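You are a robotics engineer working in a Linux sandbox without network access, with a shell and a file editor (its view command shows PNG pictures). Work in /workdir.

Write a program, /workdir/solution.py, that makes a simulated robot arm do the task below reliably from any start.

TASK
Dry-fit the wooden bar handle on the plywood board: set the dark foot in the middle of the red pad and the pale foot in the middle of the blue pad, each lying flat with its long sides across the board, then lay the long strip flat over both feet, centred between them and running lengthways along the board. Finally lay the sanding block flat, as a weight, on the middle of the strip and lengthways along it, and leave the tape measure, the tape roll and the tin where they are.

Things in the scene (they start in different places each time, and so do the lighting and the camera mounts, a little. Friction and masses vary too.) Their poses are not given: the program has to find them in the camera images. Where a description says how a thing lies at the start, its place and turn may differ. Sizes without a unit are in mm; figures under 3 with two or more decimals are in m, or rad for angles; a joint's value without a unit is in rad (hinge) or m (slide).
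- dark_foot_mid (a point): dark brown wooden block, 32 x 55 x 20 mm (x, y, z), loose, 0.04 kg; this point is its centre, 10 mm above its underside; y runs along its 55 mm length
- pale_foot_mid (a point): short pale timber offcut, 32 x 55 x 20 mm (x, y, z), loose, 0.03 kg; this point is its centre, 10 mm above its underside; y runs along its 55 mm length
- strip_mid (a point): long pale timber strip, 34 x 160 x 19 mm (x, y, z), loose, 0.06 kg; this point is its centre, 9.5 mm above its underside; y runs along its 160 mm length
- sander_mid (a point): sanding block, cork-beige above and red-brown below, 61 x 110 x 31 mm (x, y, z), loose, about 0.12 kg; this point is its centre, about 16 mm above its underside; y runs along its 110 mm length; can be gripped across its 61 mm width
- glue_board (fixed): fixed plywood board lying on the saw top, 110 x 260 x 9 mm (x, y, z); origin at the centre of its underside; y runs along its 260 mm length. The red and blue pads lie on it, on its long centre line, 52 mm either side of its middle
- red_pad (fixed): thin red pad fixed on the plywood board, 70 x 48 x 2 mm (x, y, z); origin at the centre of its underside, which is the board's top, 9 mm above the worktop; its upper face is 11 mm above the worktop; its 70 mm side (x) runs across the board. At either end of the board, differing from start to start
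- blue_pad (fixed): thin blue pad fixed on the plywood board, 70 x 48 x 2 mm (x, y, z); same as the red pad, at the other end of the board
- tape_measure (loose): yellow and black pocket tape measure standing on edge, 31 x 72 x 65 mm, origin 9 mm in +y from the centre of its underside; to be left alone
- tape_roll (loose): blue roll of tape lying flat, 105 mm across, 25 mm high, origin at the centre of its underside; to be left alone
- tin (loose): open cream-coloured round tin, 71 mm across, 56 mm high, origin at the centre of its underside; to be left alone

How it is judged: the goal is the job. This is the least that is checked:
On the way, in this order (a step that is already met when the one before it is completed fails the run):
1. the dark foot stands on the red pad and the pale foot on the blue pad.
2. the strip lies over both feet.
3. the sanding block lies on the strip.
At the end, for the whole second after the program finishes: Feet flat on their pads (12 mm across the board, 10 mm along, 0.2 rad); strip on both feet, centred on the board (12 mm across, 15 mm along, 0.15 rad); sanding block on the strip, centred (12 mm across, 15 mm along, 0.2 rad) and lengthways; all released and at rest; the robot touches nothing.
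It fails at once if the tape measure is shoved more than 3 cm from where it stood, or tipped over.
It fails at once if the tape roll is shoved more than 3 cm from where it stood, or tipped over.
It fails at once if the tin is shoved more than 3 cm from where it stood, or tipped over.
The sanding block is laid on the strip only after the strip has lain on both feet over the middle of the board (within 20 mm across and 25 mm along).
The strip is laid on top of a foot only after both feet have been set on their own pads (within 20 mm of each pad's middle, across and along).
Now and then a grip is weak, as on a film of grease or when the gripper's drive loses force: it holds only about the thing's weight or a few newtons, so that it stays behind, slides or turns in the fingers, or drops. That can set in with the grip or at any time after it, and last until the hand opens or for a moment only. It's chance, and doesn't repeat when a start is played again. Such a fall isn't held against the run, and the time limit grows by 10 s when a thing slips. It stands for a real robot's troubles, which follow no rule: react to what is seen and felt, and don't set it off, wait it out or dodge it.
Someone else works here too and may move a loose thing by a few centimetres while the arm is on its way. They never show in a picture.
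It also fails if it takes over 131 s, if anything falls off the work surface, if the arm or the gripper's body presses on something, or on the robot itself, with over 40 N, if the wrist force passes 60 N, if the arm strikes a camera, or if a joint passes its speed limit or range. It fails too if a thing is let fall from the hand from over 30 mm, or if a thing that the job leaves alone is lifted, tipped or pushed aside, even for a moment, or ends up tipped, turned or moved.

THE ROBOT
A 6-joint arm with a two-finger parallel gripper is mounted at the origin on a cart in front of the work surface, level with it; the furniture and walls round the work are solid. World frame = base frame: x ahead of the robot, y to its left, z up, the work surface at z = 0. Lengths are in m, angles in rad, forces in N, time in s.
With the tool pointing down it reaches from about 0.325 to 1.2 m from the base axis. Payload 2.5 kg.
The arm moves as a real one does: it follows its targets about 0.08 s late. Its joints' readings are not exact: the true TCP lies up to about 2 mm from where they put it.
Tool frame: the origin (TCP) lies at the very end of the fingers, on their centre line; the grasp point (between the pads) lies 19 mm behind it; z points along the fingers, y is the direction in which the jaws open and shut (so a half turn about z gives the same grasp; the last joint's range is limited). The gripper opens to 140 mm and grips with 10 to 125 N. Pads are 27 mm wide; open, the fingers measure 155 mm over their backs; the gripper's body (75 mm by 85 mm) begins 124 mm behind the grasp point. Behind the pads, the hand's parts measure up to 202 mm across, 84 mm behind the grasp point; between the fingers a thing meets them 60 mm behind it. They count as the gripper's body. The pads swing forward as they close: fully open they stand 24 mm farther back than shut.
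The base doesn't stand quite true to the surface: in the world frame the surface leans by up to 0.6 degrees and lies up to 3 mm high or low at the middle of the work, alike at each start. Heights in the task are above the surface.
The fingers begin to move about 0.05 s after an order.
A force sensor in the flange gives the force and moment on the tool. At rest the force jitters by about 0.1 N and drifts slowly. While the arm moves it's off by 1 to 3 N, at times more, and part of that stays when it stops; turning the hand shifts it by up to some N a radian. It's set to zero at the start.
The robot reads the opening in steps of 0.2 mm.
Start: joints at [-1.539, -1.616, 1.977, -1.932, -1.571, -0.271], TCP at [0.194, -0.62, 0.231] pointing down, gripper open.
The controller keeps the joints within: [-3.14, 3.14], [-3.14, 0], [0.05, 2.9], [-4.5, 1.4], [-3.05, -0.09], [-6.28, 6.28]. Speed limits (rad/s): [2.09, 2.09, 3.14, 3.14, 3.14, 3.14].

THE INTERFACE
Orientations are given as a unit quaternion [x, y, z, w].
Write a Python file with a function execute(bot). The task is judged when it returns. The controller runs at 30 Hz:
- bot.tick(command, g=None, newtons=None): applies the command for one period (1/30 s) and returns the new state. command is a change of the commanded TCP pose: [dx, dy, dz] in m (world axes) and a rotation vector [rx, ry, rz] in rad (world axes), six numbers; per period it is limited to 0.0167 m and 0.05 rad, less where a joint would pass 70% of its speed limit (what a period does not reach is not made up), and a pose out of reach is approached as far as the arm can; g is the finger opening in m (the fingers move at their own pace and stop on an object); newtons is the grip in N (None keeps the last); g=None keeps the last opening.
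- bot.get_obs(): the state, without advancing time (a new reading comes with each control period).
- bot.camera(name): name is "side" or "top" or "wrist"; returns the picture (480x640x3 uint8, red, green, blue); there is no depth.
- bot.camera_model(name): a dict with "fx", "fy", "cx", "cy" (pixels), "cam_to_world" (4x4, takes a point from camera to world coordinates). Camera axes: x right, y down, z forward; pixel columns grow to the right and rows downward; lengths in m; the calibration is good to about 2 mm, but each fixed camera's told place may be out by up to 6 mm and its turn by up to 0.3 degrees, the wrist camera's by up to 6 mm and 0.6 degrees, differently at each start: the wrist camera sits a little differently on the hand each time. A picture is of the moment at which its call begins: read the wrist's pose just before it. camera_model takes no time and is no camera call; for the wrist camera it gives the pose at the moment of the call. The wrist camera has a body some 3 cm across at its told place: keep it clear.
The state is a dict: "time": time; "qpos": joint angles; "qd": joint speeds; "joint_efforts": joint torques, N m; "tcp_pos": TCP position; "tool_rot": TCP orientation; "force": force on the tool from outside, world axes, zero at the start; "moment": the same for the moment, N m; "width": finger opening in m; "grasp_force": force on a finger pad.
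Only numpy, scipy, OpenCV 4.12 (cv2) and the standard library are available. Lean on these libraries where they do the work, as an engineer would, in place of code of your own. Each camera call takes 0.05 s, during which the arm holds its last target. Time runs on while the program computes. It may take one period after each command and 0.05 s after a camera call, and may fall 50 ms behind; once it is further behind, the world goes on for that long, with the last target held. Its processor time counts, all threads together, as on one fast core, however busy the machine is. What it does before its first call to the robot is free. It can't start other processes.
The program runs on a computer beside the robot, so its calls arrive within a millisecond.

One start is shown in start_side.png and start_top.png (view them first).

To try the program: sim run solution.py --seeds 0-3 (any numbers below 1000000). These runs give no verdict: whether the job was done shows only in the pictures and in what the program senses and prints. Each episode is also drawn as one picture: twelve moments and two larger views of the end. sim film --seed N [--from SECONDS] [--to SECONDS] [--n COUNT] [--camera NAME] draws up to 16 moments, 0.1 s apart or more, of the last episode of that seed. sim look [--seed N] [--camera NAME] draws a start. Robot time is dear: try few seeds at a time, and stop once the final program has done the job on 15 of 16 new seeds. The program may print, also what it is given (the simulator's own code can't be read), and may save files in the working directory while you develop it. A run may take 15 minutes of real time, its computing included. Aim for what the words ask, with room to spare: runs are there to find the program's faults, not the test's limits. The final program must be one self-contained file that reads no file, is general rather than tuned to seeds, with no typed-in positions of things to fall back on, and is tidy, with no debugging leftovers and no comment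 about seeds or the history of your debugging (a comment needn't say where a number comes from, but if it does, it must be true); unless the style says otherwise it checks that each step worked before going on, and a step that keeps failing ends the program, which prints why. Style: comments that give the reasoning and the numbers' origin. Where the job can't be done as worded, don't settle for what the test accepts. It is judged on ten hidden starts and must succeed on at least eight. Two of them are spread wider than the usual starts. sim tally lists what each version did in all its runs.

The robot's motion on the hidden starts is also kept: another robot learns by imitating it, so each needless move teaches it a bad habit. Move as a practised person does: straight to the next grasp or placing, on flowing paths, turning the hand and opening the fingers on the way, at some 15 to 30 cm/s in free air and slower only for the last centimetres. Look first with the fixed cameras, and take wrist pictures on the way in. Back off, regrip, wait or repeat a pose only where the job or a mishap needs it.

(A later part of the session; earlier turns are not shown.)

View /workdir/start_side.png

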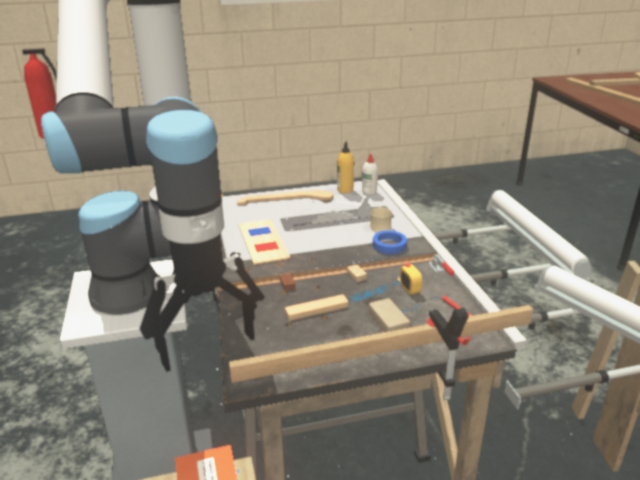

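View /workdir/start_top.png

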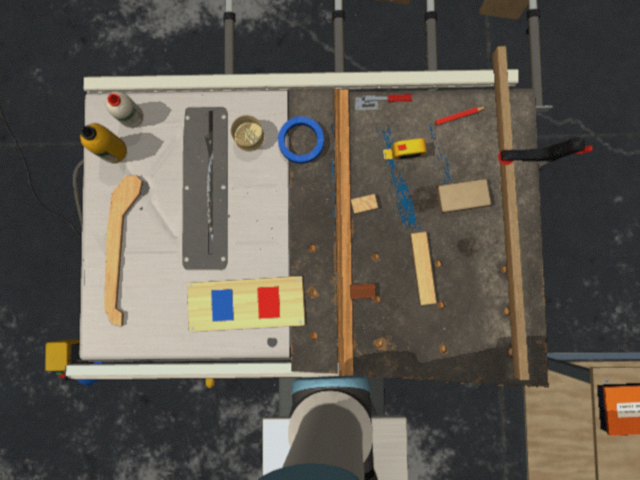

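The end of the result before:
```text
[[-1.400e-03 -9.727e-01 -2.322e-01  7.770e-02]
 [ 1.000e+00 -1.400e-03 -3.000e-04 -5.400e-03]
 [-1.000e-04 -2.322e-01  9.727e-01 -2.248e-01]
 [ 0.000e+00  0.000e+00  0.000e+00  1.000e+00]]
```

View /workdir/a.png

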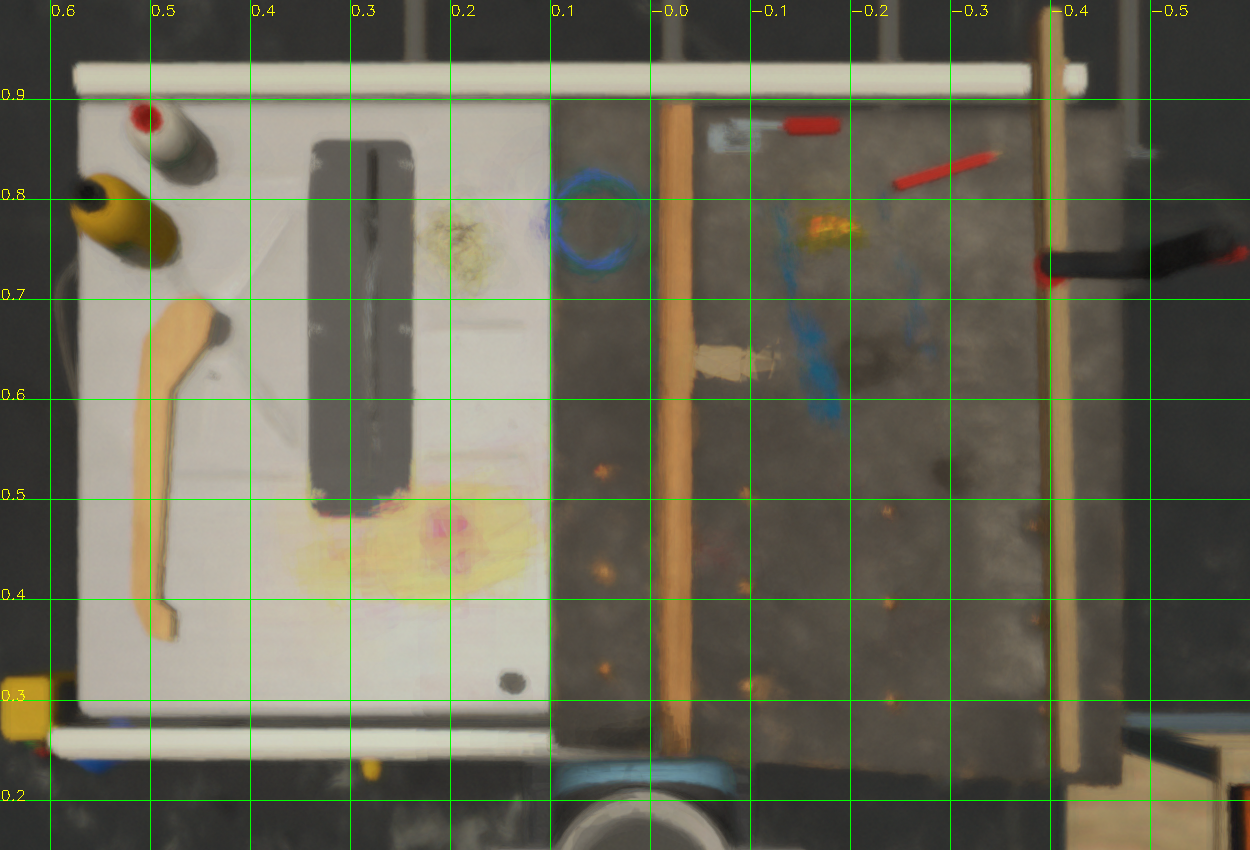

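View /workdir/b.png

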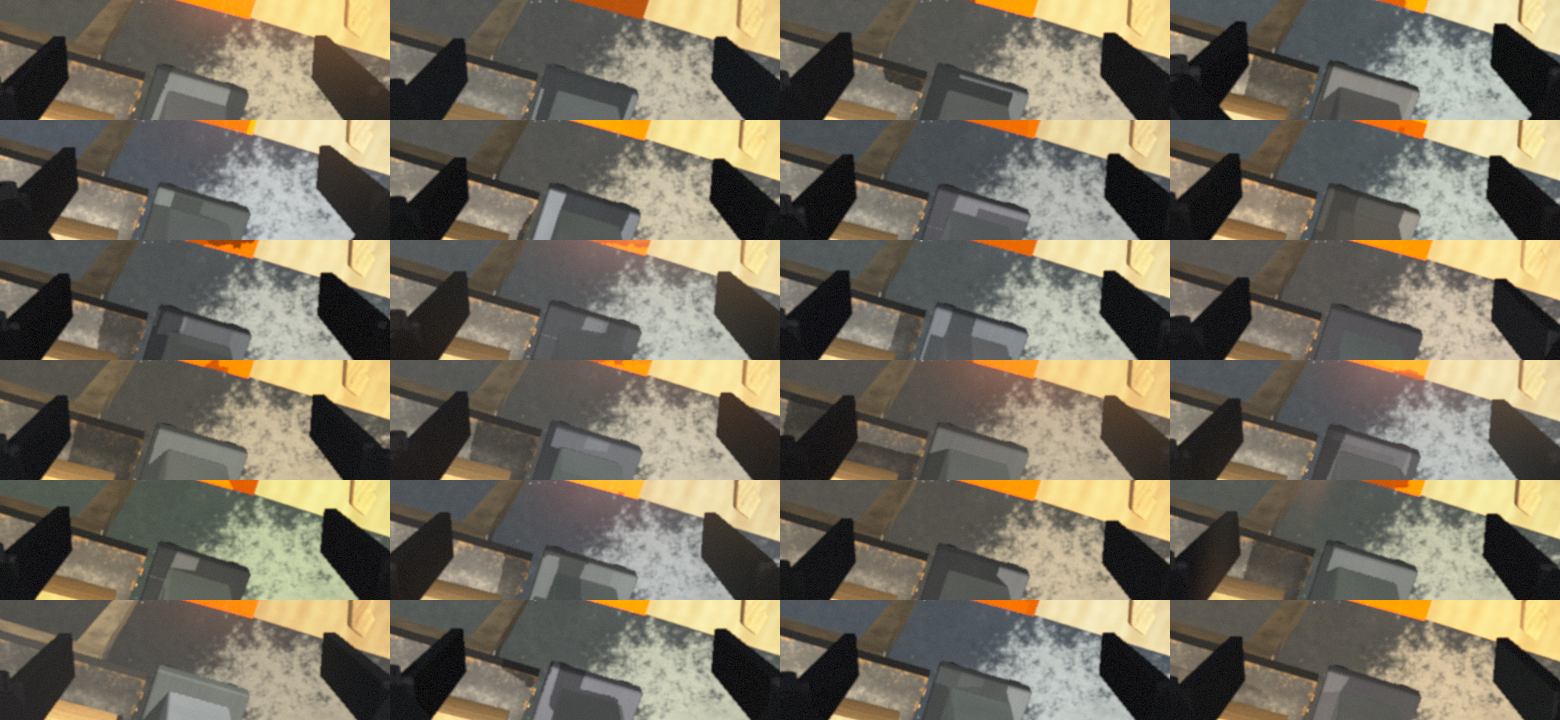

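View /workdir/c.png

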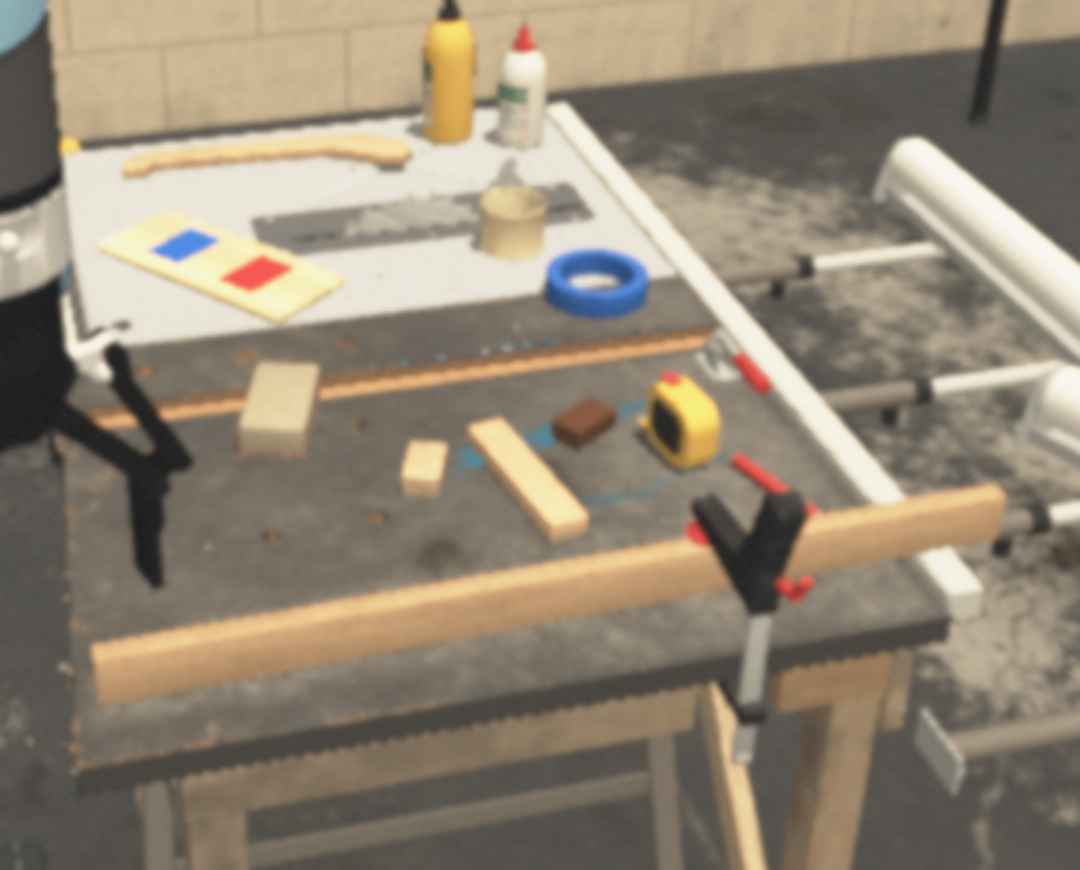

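```bash
cd /workdir; cat > p0.py <<'E'
import pickle,cv2,numpy as np,time
from collections import namedtuple
cv2.setNumThreads(1)
SIZE={'dark':(.032,.055,.020),'pale':(.032,.055,.020),'strip':(.034,.16,.019),'sander':(.061,.11,.031),'red':(.048,.07,.002),'blue':(.048,.07,.002)}
class Plan:
    def __init__(s,im,m,lo,hi,z,res):
        T=np.array(m['cam_to_world']);K=np.array([[m['fx'],0,m['cx']],[0,m['fy'],m['cy']],[0,0,1]])
        s.eye=T[:3,3];s.lo=np.array(lo);s.res=res;s.z=z
        H=K@T[:3,:3].T@np.array([[res,0,lo[0]-s.eye[0]],[0,res,lo[1]-s.eye[1]],[0,0,z-s.eye[2]]])
        n=tuple(int(v) for v in (np.array(hi)-lo)/res)
        s.rgb=cv2.warpPerspective(im,H,n,flags=cv2.INTER_LINEAR|cv2.WARP_INVERSE_MAP,borderMode=cv2.BORDER_REPLICATE)
        f=cv2.GaussianBlur(s.rgb.astype('f4'),(0,0),.8)
        s.f=cv2.transform(cv2.log(f+10),np.array([[1/3,1/3,1/3],[1,-1,0],[0,1,-1]],'f4'))
        g=s.f*np.float32([1,2.5,2])
        gx=cv2.Sobel(g,-1,1,0,scale=1/8);gy=cv2.Sobel(g,-1,0,1,scale=1/8)
        one=np.ones((1,3),'f4')
        xx,xy,yy=[cv2.transform(a,one) for a in (gx*gx,gx*gy,gy*gy)]
        nrm=1/(np.sqrt((xx+yy)*(cv2.GaussianBlur(xx+yy,(0,0),2.)+.05**2))+1e-6)
        s.e=cv2.merge([(xx-yy)*nrm,2*xy*nrm])
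    def at(s,im,x,y):
        return cv2.remap(im,((x-s.lo[0])/s.res).astype('f4'),((y-s.lo[1])/s.res).astype('f4'),cv2.INTER_LINEAR)
    def score(s,size,P,n=6):
        w,l,h=size
        t=(np.arange(n)+.5)/n*1.8-.9;o=np.ones(n)
        u=np.r_[t,t,o,-o]*l/2;v=np.r_[o,-o,t,t]*w/2
        nu=np.r_[0*o,0*o,o,-o];nv=np.r_[o,-o,0*o,0*o]
        c,sn=np.cos(P[:,2:]),np.sin(P[:,2:])
        x=P[:,:1]+c*u-sn*v;y=P[:,1:2]+sn*u+c*v
        nx=c*nu-sn*nv;ny=sn*nu+c*nv
        k=((s.eye[0]-x)*nx+(s.eye[1]-y)*ny>0)*h/(s.eye[2]-s.z+h)
        e=s.at(s.e,x+k*(s.eye[0]-x),y+k*(s.eye[1]-y))
        e=np.maximum(e[...,0]*(nx*nx-ny*ny)+e[...,1]*2*nx*ny,0).reshape(len(P),4,n).mean(2)
        return np.sqrt(e+.01).mean(1)**2,e
if __name__=='__main__':
  out=[];ims=[]
  for k in range(24):
    d=pickle.load(open(f'data/s{k}.pk','rb'))
    p=Plan(d['top'],d['top_m'],(.27,-.38),(.85,.48),.02,.002)
    wb=np.median(p.f.reshape(-1,3),0)
    F=cv2.blur(p.f,(7,7))-wb
    im=p.rgb[:,:,::-1].copy();taken=np.zeros(F.shape[:2],'u1');row={}
    for name in ('red','blue','strip','sander','pale','dark'):
        m={'red':F[...,1]>.6,'blue':F[...,2]<-.35,'dark':(F[...,1]>.15)&(F[...,0]<.1)}.get(name,(F[...,2]>.08)&(F[...,0]>0))&(taken==0)
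        if name not in('red','blue'): m[235:]=0
        iy,ix=np.nonzero(m[::2,::2]);xy=p.lo+np.c_[ix,iy]*.004
        best=(0,)
        for a in np.arange(0,np.pi,np.pi/36):
            P=np.c_[xy,np.full(len(xy),a)];sc,_=p.score(SIZE[name],P);i=sc.argmax()
            if sc[i]>best[0]:best=(sc[i],P[i])
        q=best[1];w,l,h=SIZE[name]
        b=cv2.boxPoints((tuple((q[:2]-p.lo)/p.res),(l/p.res,w/p.res),np.degrees(q[2])))
        cv2.polylines(im,[np.int32(b*16)],True,(0,255,0) if name!='pale' else (255,0,255),1,shift=4);cv2.fillPoly(taken,[np.int32(b)],1)
        row[name]=np.r_[best[0],q,p.at(F,q[None,:1],q[None,1:2])[0,0]]
    ims.append(im);out.append(row);print(k,np.round(wb,2))
  cv2.imwrite('a.png',np.vstack([np.hstack(ims[i:i+6]) for i in range(0,24,6)]))
  np.set_printoptions(precision=2,suppress=True)
  for n in SIZE: print(n);print(np.array([r[n] for r in out]))
E
python3 p0.py
```

View /workdir/a.png

```text
0 [4.62 0.08 0.14]
1 [4.6  0.05 0.1 ]
2 [4.63 0.06 0.08]
3 [4.64 0.08 0.13]
4 [4.67 0.06 0.11]
5 [4.64 0.06 0.11]
6 [4.6  0.06 0.08]
7 [4.66 0.09 0.15]
8 [4.56 0.06 0.1 ]
9 [4.63 0.06 0.11]
10 [4.65 0.05 0.09]
11 [4.59 0.06 0.09]
12 [4.72 0.08 0.11]
13 [4.67 0.05 0.09]
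14 [4.68 0.07 0.11]
15 [4.67 0.05 0.11]
16 [4.56 0.1  0.16]
17 [4.72 0.06 0.11]
18 [4.56 0.06 0.12]
19 [4.62 0.07 0.1 ]
20 [4.61 0.05 0.1 ]
21 [4.66 0.06 0.08]
22 [4.67 0.08 0.11]
23 [4.53 0.08 0.13]
dark
[[ 0.95  0.69 -0.15  0.61 -0.4   0.38  0.32]
 [ 1.15  0.51 -0.2   2.71 -0.38  0.39  0.33]
 [ 1.11  0.43 -0.09  1.92 -0.29  0.41  0.31]
 [ 1.15  0.53 -0.18  2.27 -0.39  0.4   0.35]
 [ 1.2   0.45 -0.06  1.83 -0.32  0.43  0.33]
 [ 1.11  0.55 -0.2   0.87 -0.42  0.4   0.34]
 [ 1.27  0.42 -0.21  2.71 -0.34  0.36  0.33]
 [ 1.12  0.38 -0.27  2.09 -0.4   0.45  0.34]
 [ 0.99  0.44 -0.07  1.31 -0.32  0.44  0.36]
 [ 1.24  0.35 -0.33  1.22 -0.48  0.46  0.34]
 [ 1.1   0.46 -0.05  1.75 -0.37  0.39  0.35]
 [ 1.2   0.51 -0.27  1.05 -0.36  0.39  0.34]
 [ 1.16  0.67 -0.18  2.62 -0.54  0.41  0.27]
 [ 1.16  0.46 -0.05  1.31 -0.29  0.4   0.3 ]
 [ 1.28  0.57 -0.11  1.22 -0.43  0.37  0.36]
 [ 1.27  0.45 -0.19  0.96 -0.31  0.44  0.36]
 [ 1.19  0.49 -0.24  2.62 -0.32  0.37  0.31]
 [ 1.25  0.47 -0.22  0.35 -0.44  0.38  0.28]
 [ 1.1   0.45 -0.06  1.13 -0.34  0.41  0.31]
 [ 1.09  0.43 -0.06  1.05 -0.39  0.43  0.3 ]
 [ 0.99  0.39 -0.29  2.01 -0.42  0.27  0.2 ]
 [ 1.24  0.48 -0.12  0.87 -0.4   0.39  0.3 ]
 [ 1.23  0.37 -0.25  2.71 -0.42  0.43  0.38]
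 [ 1.28  0.58 -0.28  0.87 -0.41  0.41  0.31]]
pale
[[ 1.31  0.54 -0.19  1.13  0.48  0.15  0.26]
 [ 1.3   0.67  0.04  1.83  0.47  0.14  0.25]
 [ 1.23  0.57 -0.28  2.09  0.42  0.14  0.25]
 [ 1.2   0.63 -0.07  1.4   0.45  0.07  0.26]
 [ 1.14  0.35 -0.28  1.22  0.46  0.08  0.26]
 [ 1.12  0.45 -0.06  2.18  0.48  0.14  0.26]
 [ 1.24  0.53 -0.15  2.18  0.4   0.1   0.25]
 [ 1.05  0.64 -0.07  1.31  0.44  0.06  0.27]
 [ 1.16  0.65 -0.07  2.18  0.47  0.14  0.26]
 [ 1.11  0.61 -0.17  0.09  0.46  0.14  0.26]
 [ 1.21  0.49 -0.27  1.92  0.46  0.14  0.25]
 [ 1.08  0.43 -0.08  1.83  0.47  0.14  0.26]
 [ 1.15  0.4  -0.27  2.18  0.41  0.14  0.25]
 [ 1.12  0.63 -0.06  1.57  0.4   0.13  0.24]
 [ 1.21  0.59 -0.3   0.44  0.48  0.14  0.26]
 [ 1.06  0.43 -0.08  1.75  0.46  0.12  0.26]
 [ 1.12  0.62 -0.23  0.52  0.41  0.14  0.25]
 [ 1.1   0.55 -0.32  2.18  0.38  0.07  0.25]
 [ 1.15  0.66 -0.25  1.31  0.47  0.14  0.26]
 [ 1.11  0.64 -0.06  1.48  0.43  0.14  0.25]
 [ 1.11  0.68 -0.12  0.44  0.49  0.14  0.26]
 [ 1.09  0.65 -0.26  2.44  0.42  0.14  0.25]
 [ 1.09  0.65 -0.24  1.4   0.47  0.09  0.26]
 [ 1.24  0.47 -0.11  3.05  0.51  0.15  0.26]]
strip
[[ 1.22  0.62 -0.22  1.75  0.53  0.17  0.29]
 [ 1.26  0.43 -0.13  0.26  0.52  0.18  0.29]
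 [ 1.1   0.67 -0.14  2.97  0.47  0.18  0.29]
 [ 1.12  0.54  0.06  0.17  0.47  0.01  0.29]
 [ 1.13  0.6  -0.32  0.26  0.48  0.03  0.3 ]
 [ 1.07  0.64 -0.23  0.79  0.54  0.16  0.29]
 [ 1.2   0.57 -0.27  0.61  0.43  0.06  0.29]
 [ 1.07  0.43 -0.08  1.13  0.47  0.    0.3 ]
 [ 1.21  0.41 -0.25  1.48  0.51  0.14  0.29]
 [ 1.2   0.56 -0.1   0.17  0.49  0.12  0.29]
 [ 0.95  0.65 -0.08  1.13  0.51  0.16  0.29]
 [ 1.19  0.66 -0.15  0.96  0.54  0.18  0.29]
 [ 1.16  0.47 -0.15  0.35  0.45  0.15  0.28]
 [ 1.19  0.35 -0.26  1.92  0.46  0.17  0.28]
 [ 1.03  0.64 -0.05  1.75  0.52  0.15  0.29]
 [ 1.16  0.55 -0.28  1.92  0.5   0.08  0.29]
 [ 1.29  0.45 -0.17  0.17  0.45  0.16  0.29]
 [ 1.23  0.47 -0.16  0.35  0.41  0.02  0.29]
 [ 1.22  0.48 -0.2   1.13  0.53  0.18  0.29]
 [ 1.18  0.52 -0.24  1.57  0.49  0.18  0.29]
 [ 1.21  0.55 -0.15  1.83  0.52  0.18  0.28]
 [ 1.16  0.67 -0.16  2.27  0.46  0.17  0.29]
 [ 1.16  0.58 -0.1   2.97  0.49  0.04  0.3 ]
 [ 1.26  0.4  -0.22  3.05  0.56  0.18  0.3 ]]
sander
[[ 1.23  0.43 -0.07  1.22  0.4   0.07  0.16]
 [ 1.09  0.67 -0.15  1.57  0.39  0.07  0.15]
 [ 1.07  0.42 -0.25  2.18  0.34  0.06  0.16]
 [ 1.15  0.42 -0.15  1.4   0.4   0.07  0.16]
 [ 1.08  0.64 -0.09  1.4   0.41  0.07  0.15]
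 [ 1.08  0.65 -0.08  1.13  0.41  0.07  0.16]
 [ 1.03  0.63 -0.06  1.22  0.34  0.06  0.15]
 [ 1.06  0.64 -0.23  0.17  0.39  0.08  0.16]
 [ 1.    0.65 -0.27  0.87  0.39  0.07  0.15]
 [ 1.15  0.58 -0.31  0.26  0.38  0.06  0.16]
 [ 1.01  0.63 -0.32  0.    0.38  0.06  0.15]
 [ 1.18  0.66 -0.28  0.61  0.41  0.07  0.15]
 [ 1.1   0.58 -0.24  1.83  0.34  0.06  0.15]
 [ 1.01  0.63 -0.29  2.44  0.33  0.06  0.15]
 [ 1.13  0.41 -0.28  0.52  0.41  0.07  0.15]
 [ 1.07  0.62 -0.08  1.75  0.4   0.07  0.16]
 [ 1.    0.63 -0.09  1.4   0.33  0.06  0.15]
 [ 1.06  0.63 -0.07  1.31  0.34  0.06  0.15]
 [ 0.97  0.64 -0.06  1.66  0.4   0.07  0.16]
 [ 1.06  0.41 -0.25  2.71  0.36  0.07  0.15]
 [ 1.04  0.65 -0.31  1.92  0.35  0.06  0.15]
 [ 1.03  0.42 -0.31  3.05  0.34  0.06  0.15]
 [ 1.17  0.43 -0.1   1.83  0.41  0.07  0.16]
 [ 1.03  0.64 -0.08  1.66  0.42  0.07  0.16]]
red
[[ 1.09  0.46  0.2   0.7  -0.17  1.38  0.07]
 [ 1.18  0.47  0.2   3.05 -0.05  1.24  0.03]
 [ 1.13  0.54  0.04  0.35 -0.02  1.15  0.04]
 [ 1.16  0.48  0.3   0.09 -0.19  1.13  0.05]
 [ 1.23  0.45  0.19  0.   -0.11  1.05  0.03]
 [ 1.23  0.39  0.17  0.   -0.06  1.19  0.03]
 [ 1.27  0.45  0.25  0.17 -0.03  0.9   0.04]
 [ 1.25  0.46  0.19  0.52 -0.06  0.92  0.04]
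 [ 1.21  0.42  0.16  0.09  0.01  1.02  0.05]
 [ 1.13  0.49  0.22  0.52 -0.14  1.19  0.03]
 [ 1.14  0.43  0.26  0.   -0.09  1.2   0.03]
 [ 1.13  0.37  0.34  3.05 -0.28  1.41  0.04]
 [ 1.2   0.5   0.1   0.   -0.02  1.01  0.04]
 [ 1.27  0.5   0.19  0.09  0.1   0.98  0.03]
 [ 1.2   0.47  0.24  0.61 -0.18  1.38  0.04]
 [ 1.2   0.47  0.15  0.17 -0.19  1.24  0.04]
 [ 1.25  0.39  0.28  0.17  0.02  0.97  0.02]
 [ 1.22  0.47  0.31  3.05 -0.04  0.85  0.04]
 [ 1.18  0.36  0.34  0.   -0.11  1.23  0.06]
 [ 1.2   0.45  0.3   3.05 -0.    0.97  0.07]
 [ 1.06  0.42  0.32  0.35 -0.25  1.4   0.05]
 [ 1.18  0.46  0.31  0.    0.01  0.96  0.06]
 [ 1.24  0.43  0.27  0.44 -0.06  0.99  0.04]
 [ 1.05  0.48  0.16  0.   -0.42  1.41  0.01]]
blue
[[ 1.18  0.4   0.28  0.7   0.07 -0.79 -0.66]
 [ 1.28  0.47  0.3   3.05  0.12 -0.67 -0.61]
 [ 1.24  0.5   0.14  0.35  0.27 -0.49 -0.5 ]
 [ 1.21  0.49  0.2   0.09  0.14 -0.69 -0.64]
 [ 1.16  0.45  0.3   0.    0.12 -0.73 -0.62]
 [ 1.22  0.4   0.28  0.    0.27 -0.53 -0.58]
 [ 1.21  0.47  0.15  0.17  0.2  -0.43 -0.57]
 [ 1.31  0.51  0.1   0.52  0.11 -0.63 -0.61]
 [ 1.24  0.41  0.27  0.09  0.13 -0.7  -0.67]
 [ 1.24  0.54  0.13  0.52  0.18 -0.56 -0.57]
 [ 1.22  0.43  0.36  0.    0.1  -0.7  -0.64]
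 [ 1.16  0.37  0.24  3.05  0.08 -0.81 -0.7 ]
 [ 1.23  0.5   0.2   0.    0.22 -0.45 -0.54]
 [ 1.23  0.49  0.29  0.09  0.19 -0.45 -0.56]
 [ 1.16  0.53  0.15  0.61  0.1  -0.75 -0.64]
 [ 1.2   0.46  0.25  0.17  0.04 -0.77 -0.71]
 [ 1.19  0.41  0.18  0.17  0.17 -0.45 -0.55]
 [ 1.35  0.46  0.21  3.05  0.21 -0.48 -0.56]
 [ 1.17  0.36  0.23  0.    0.26 -0.6  -0.57]
 [ 1.17  0.45  0.2   3.05  0.15 -0.4  -0.55]
 [ 1.14  0.45  0.22  0.35  0.02 -0.77 -0.66]
 [ 1.26  0.46  0.2   0.    0.16 -0.4  -0.53]
 [ 1.26  0.47  0.18  0.44  0.24 -0.64 -0.61]
 [ 1.14  0.48  0.27  0.    0.07 -0.79 -0.67]]
```

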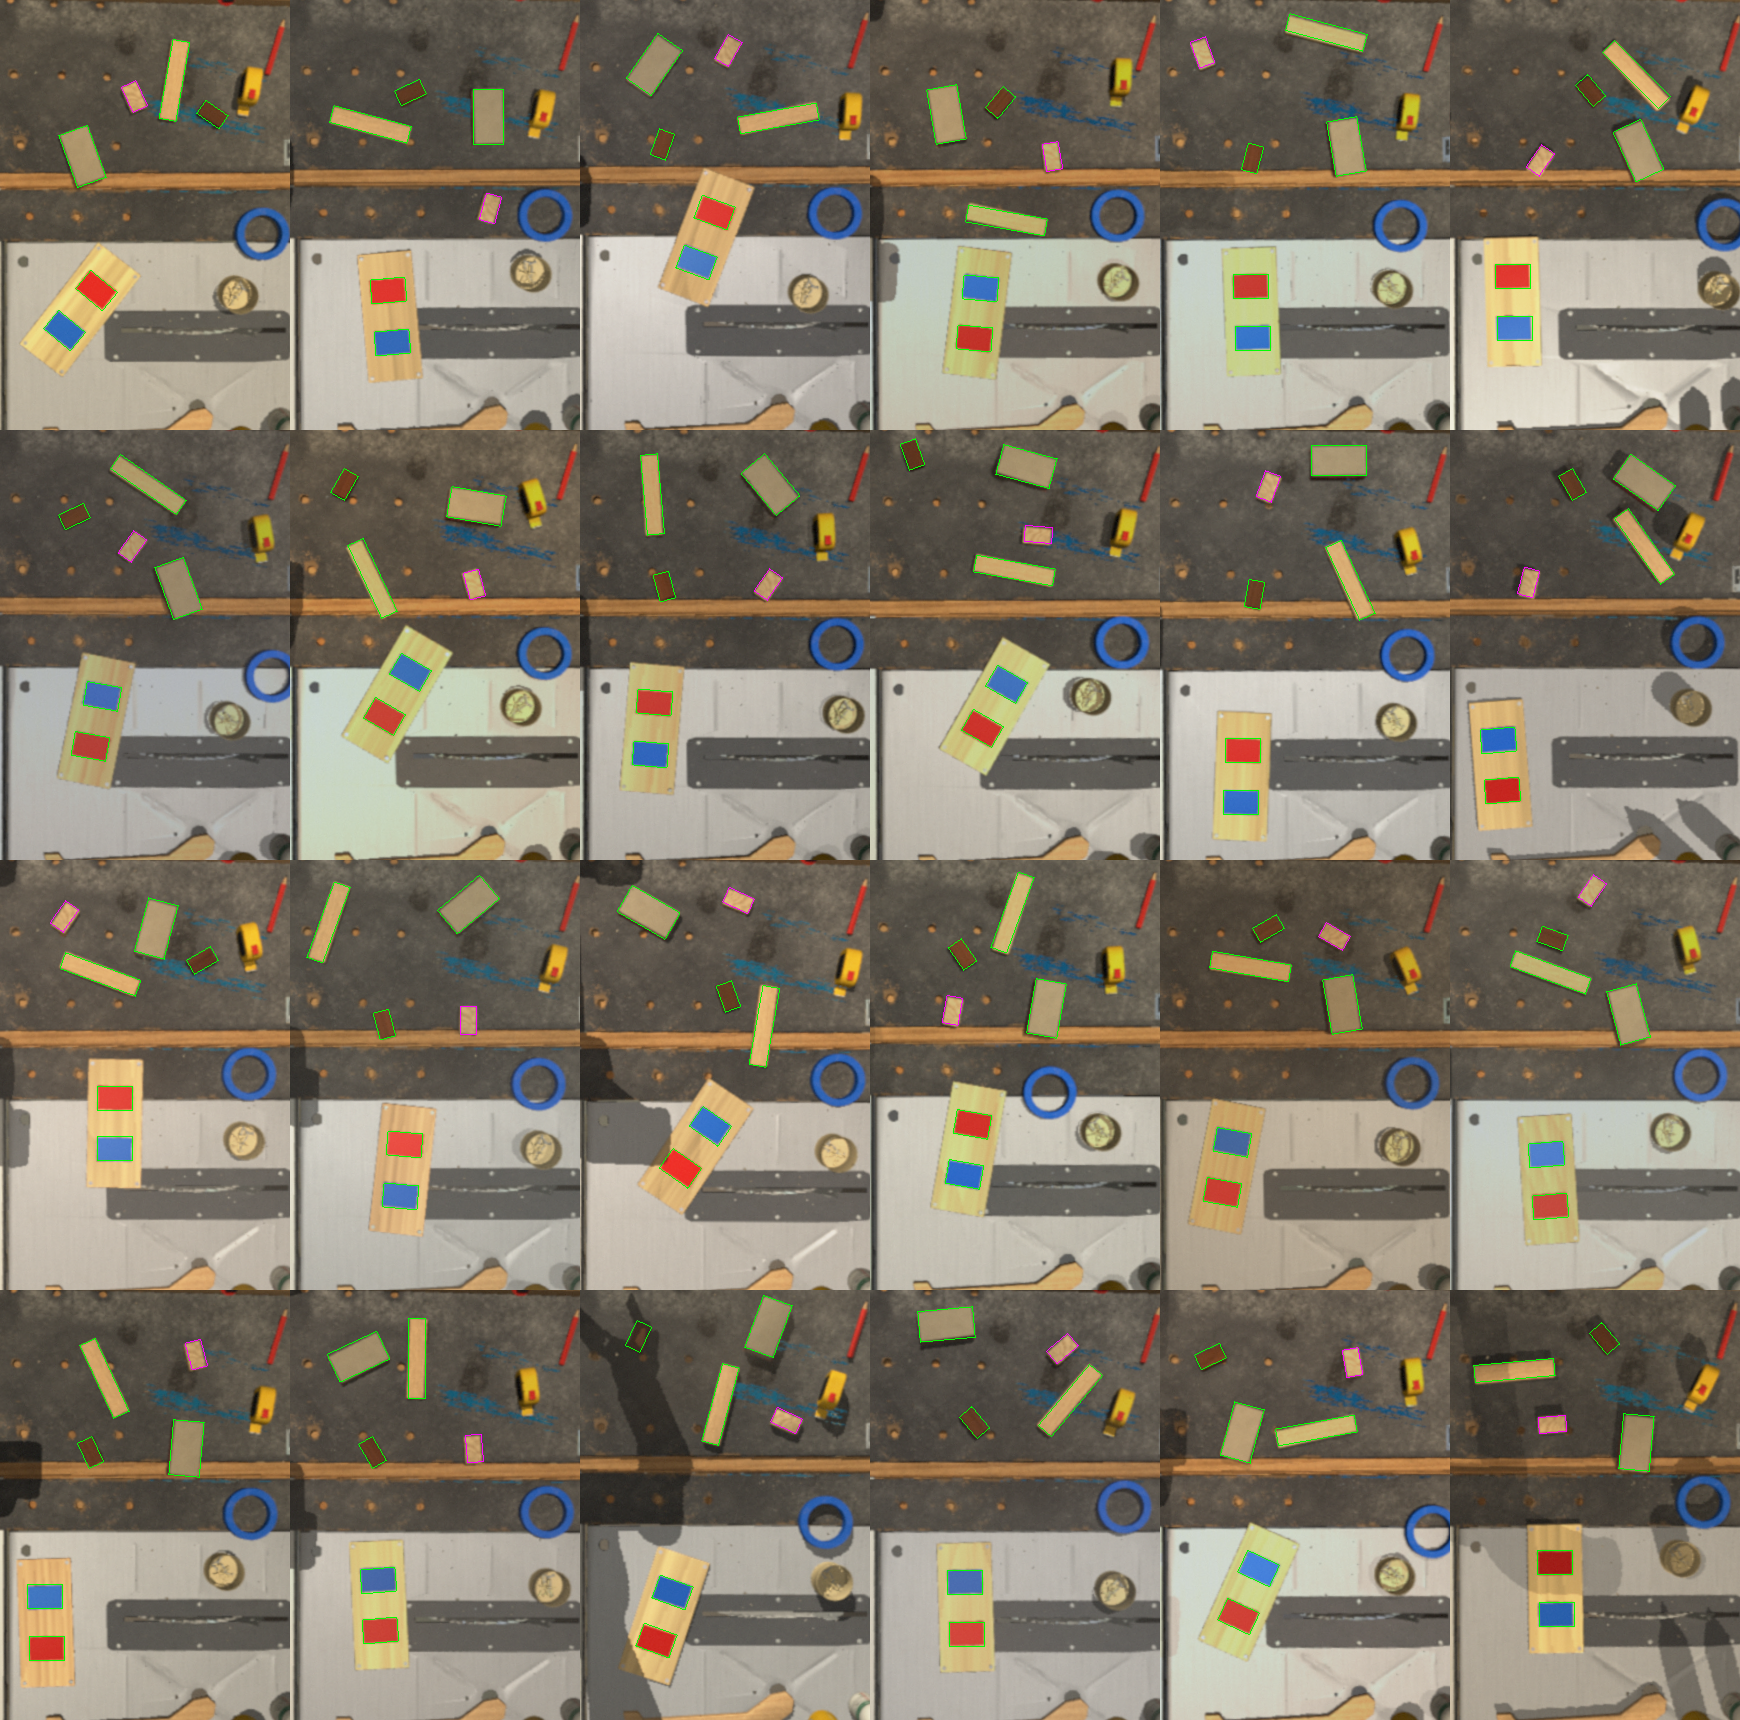

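```bash
cd /workdir; cat > p1.py <<'E'
import pickle,cv2,numpy as np,time
from scipy.spatial.transform import Rotation as Ro
from scipy.optimize import least_squares
from scipy.ndimage import map_coordinates
def calib(im,m,obs):
    T=np.eye(4);T[:3,:3]=Ro.from_quat(obs['tool_rot']).as_matrix();T[:3,3]=obs['tcp_pos']
    M=np.linalg.inv(T)@m['cam_to_world']
    hw=.0135;g=obs['width']/2;z=-.024;th=.0075
    A=[];D=[];O=[]
    for s in (-1,1):
        for a,b in (((hw,g,z),(-hw,g,z)),((hw,g,z),(hw,g+th,z)),((-hw,g,z),(-hw,g,z-.03)),((hw,g+th,z),(hw,g+th,z-.03))):
            a=np.array(a)*[1,s,1];b=np.array(b)*[1,s,1]
            for t in np.linspace(.25,.75,6): A.append(a+t*(b-a));D.append(b-a);O.append((0,s*(g+th/2),z-.015))
    A,D,O=map(np.array,(A,D,O))
    def pr(P,x):
        q=(P-M[:3,3]-x[:3])@(Ro.from_rotvec(x[3:]).as_matrix()@M[:3,:3])
        return q[:,:2]/q[:,2:]*[m['fx'],m['fy']]+[m['cx'],m['cy']]
    x=np.zeros(6);uv=pr(A,x);d=pr(A+.01*D,x)-uv;n=np.c_[d[:,1],-d[:,0]];n/=np.linalg.norm(n,axis=1)[:,None]
    n*=np.sign(((uv-pr(O,x))*n).sum(1))[:,None]
    G=cv2.GaussianBlur(im.max(2).astype('f4'),(0,0),.7)
    at=lambda p:map_coordinates(G,[p[...,1],p[...,0]],order=1)
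    C=np.stack(np.meshgrid(*[np.arange(-.009,.0091,.001)]*2,np.arange(-.006,.0061,.003)),-1).reshape(-1,3)
    U=pr((A[None]-C[:,None]).reshape(-1,3),x).reshape(len(C),-1,2)
    sc=np.log((at(U+2*n)+10)/(at(U-2*n)+10)).clip(-.5,.5).mean(1);x[:3]=C[sc.argmax()]
    for it in range(2):
        uv=pr(A,x);s=np.arange(-4,4.01,.25)
        p=at(uv[:,None]+s[:,None]*n[:,None]);gr=p[:,4:]-p[:,:-4];gr=np.maximum(gr-.5*gr.max(1)[:,None],0)+1e-9
        e=uv+n*((gr*s[2:-2]).sum(1)/gr.sum(1))[:,None]
        r=least_squares(lambda x:np.r_[((pr(A,x)-e)*n).sum(1)/.5,x[:3]/.004,x[3:]/.006],x,loss='soft_l1',x_scale=.005);x=r.x
    return x,sc.max(),r.fun[:-6].reshape(8,6)*.5
if __name__=='__main__':
  np.set_printoptions(precision=2,suppress=True,linewidth=150);X=[];R=[]
  for k in range(24):
    d=pickle.load(open(f'data/s{k}.pk','rb'));t=time.time();x,sc,r=calib(d['wrist'],d['wrist_m'],d['obs'])
    X.append(np.r_[x[:3]*1e3,np.degrees(x[3:])]);R.append(r);print(X[-1],round(sc,2),r.std().round(2),round(time.time()-t,3))
  print(np.mean(X,0),np.std(X,0));print(np.mean(R,0))
E
python3 p1.py; python3 -c "
import pickle,cv2
d=pickle.load(open('data/s3.pk','rb'));import numpy as np
cv2.imwrite('a.png',cv2.resize((255*(d['wrist'][240:480,:,::-1]/255)**.5).astype('u1'),None,fx=2.5,fy=2.5,interpolation=cv2.INTER_CUBIC))"
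```

View /workdir/a.png

```text
[ 0.53  2.55  2.14 -0.54  0.6  -0.05] 0.48 0.84 0.058
[ 2.67 -1.45  3.53 -0.29  0.18  0.21] 0.48 0.74 0.045
[-0.07  0.71  4.34  0.03  0.06 -0.17] 0.49 0.89 0.044
[-3.68 -1.4  -0.12  0.06 -0.17 -0.57] 0.48 0.86 0.042
[-0.73  0.91 -2.34 -0.05 -0.13  0.3 ] 0.49 0.72 0.042
[ 1.11 -1.61  0.38 -0.11  0.91 -0.37] 0.47 0.9 0.027
[ 0.71 -0.78  6.54  0.02 -0.11  0.07] 0.48 0.76 0.026
[ 0.58  0.86  3.23 -0.13  0.28 -0.62] 0.48 0.79 0.027
[ 0.77  1.87  3.76 -0.05 -0.02  0.06] 0.48 0.8 0.026
[-0.01 -1.71  3.44  0.1  -0.07 -0.11] 0.47 0.72 0.028
[-1.6   1.68  5.91  0.09  0.02 -0.14] 0.49 0.81 0.029
[ 1.49 -2.96 -1.05 -0.13  0.94 -0.39] 0.47 0.85 0.033
[ 1.03  1.22 -1.42 -0.81  0.63 -0.15] 0.49 0.83 0.029
[-0.01 -2.44  4.62  0.2  -0.08 -0.32] 0.46 0.76 0.028
[ 1.33 -1.1   2.26 -0.13  0.31 -0.14] 0.46 0.73 0.03
[-1.41 -0.77  3.35 -0.39  1.44 -0.41] 0.46 0.85 0.031
[-3.12  1.12  6.05  0.15 -0.05 -0.55] 0.5 0.81 0.029
[-0.07  5.81  5.9  -0.1  -0.08 -0.17] 0.47 0.7 0.028
[-0.78 -2.47  4.57 -0.34  1.27 -0.63] 0.48 0.94 0.028
[-0.66  1.67  1.5  -0.28  0.42 -0.7 ] 0.46 0.78 0.03
[ 0.5   0.83  4.25  0.   -0.01  0.08] 0.47 0.79 0.027
[-1.67  0.24  3.74  0.13 -0.08 -0.13] 0.5 0.77 0.029
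[ 0.92 -0.75 -0.11 -0.11  0.26  0.08] 0.48 0.77 0.029
[ 1.37 -0.82  6.77 -0.01  0.16 -0.37] 0.5 0.79 0.03
[-0.03  0.05  2.97 -0.11  0.28 -0.22] [1.45 1.92 2.56 0.23 0.45 0.27]
[[ 0.18 -0.1  -0.12  0.12  0.05  0.16]
 [-0.05 -0.07 -0.06 -0.07 -0.06 -0.02]
 [ 1.27  1.26  1.29  1.31  1.35  1.4 ]
 [ 1.33  1.28  0.94  0.57  0.93  1.3 ]
 [-0.29 -0.23 -0.   -0.03  0.12  0.11]
 [ 0.07  0.06  0.05  0.04  0.03  0.08]
 [ 1.62  1.62  1.69  1.64  1.64  1.55]
 [ 1.48  1.48  1.3   0.95  0.31 -0.47]]
```

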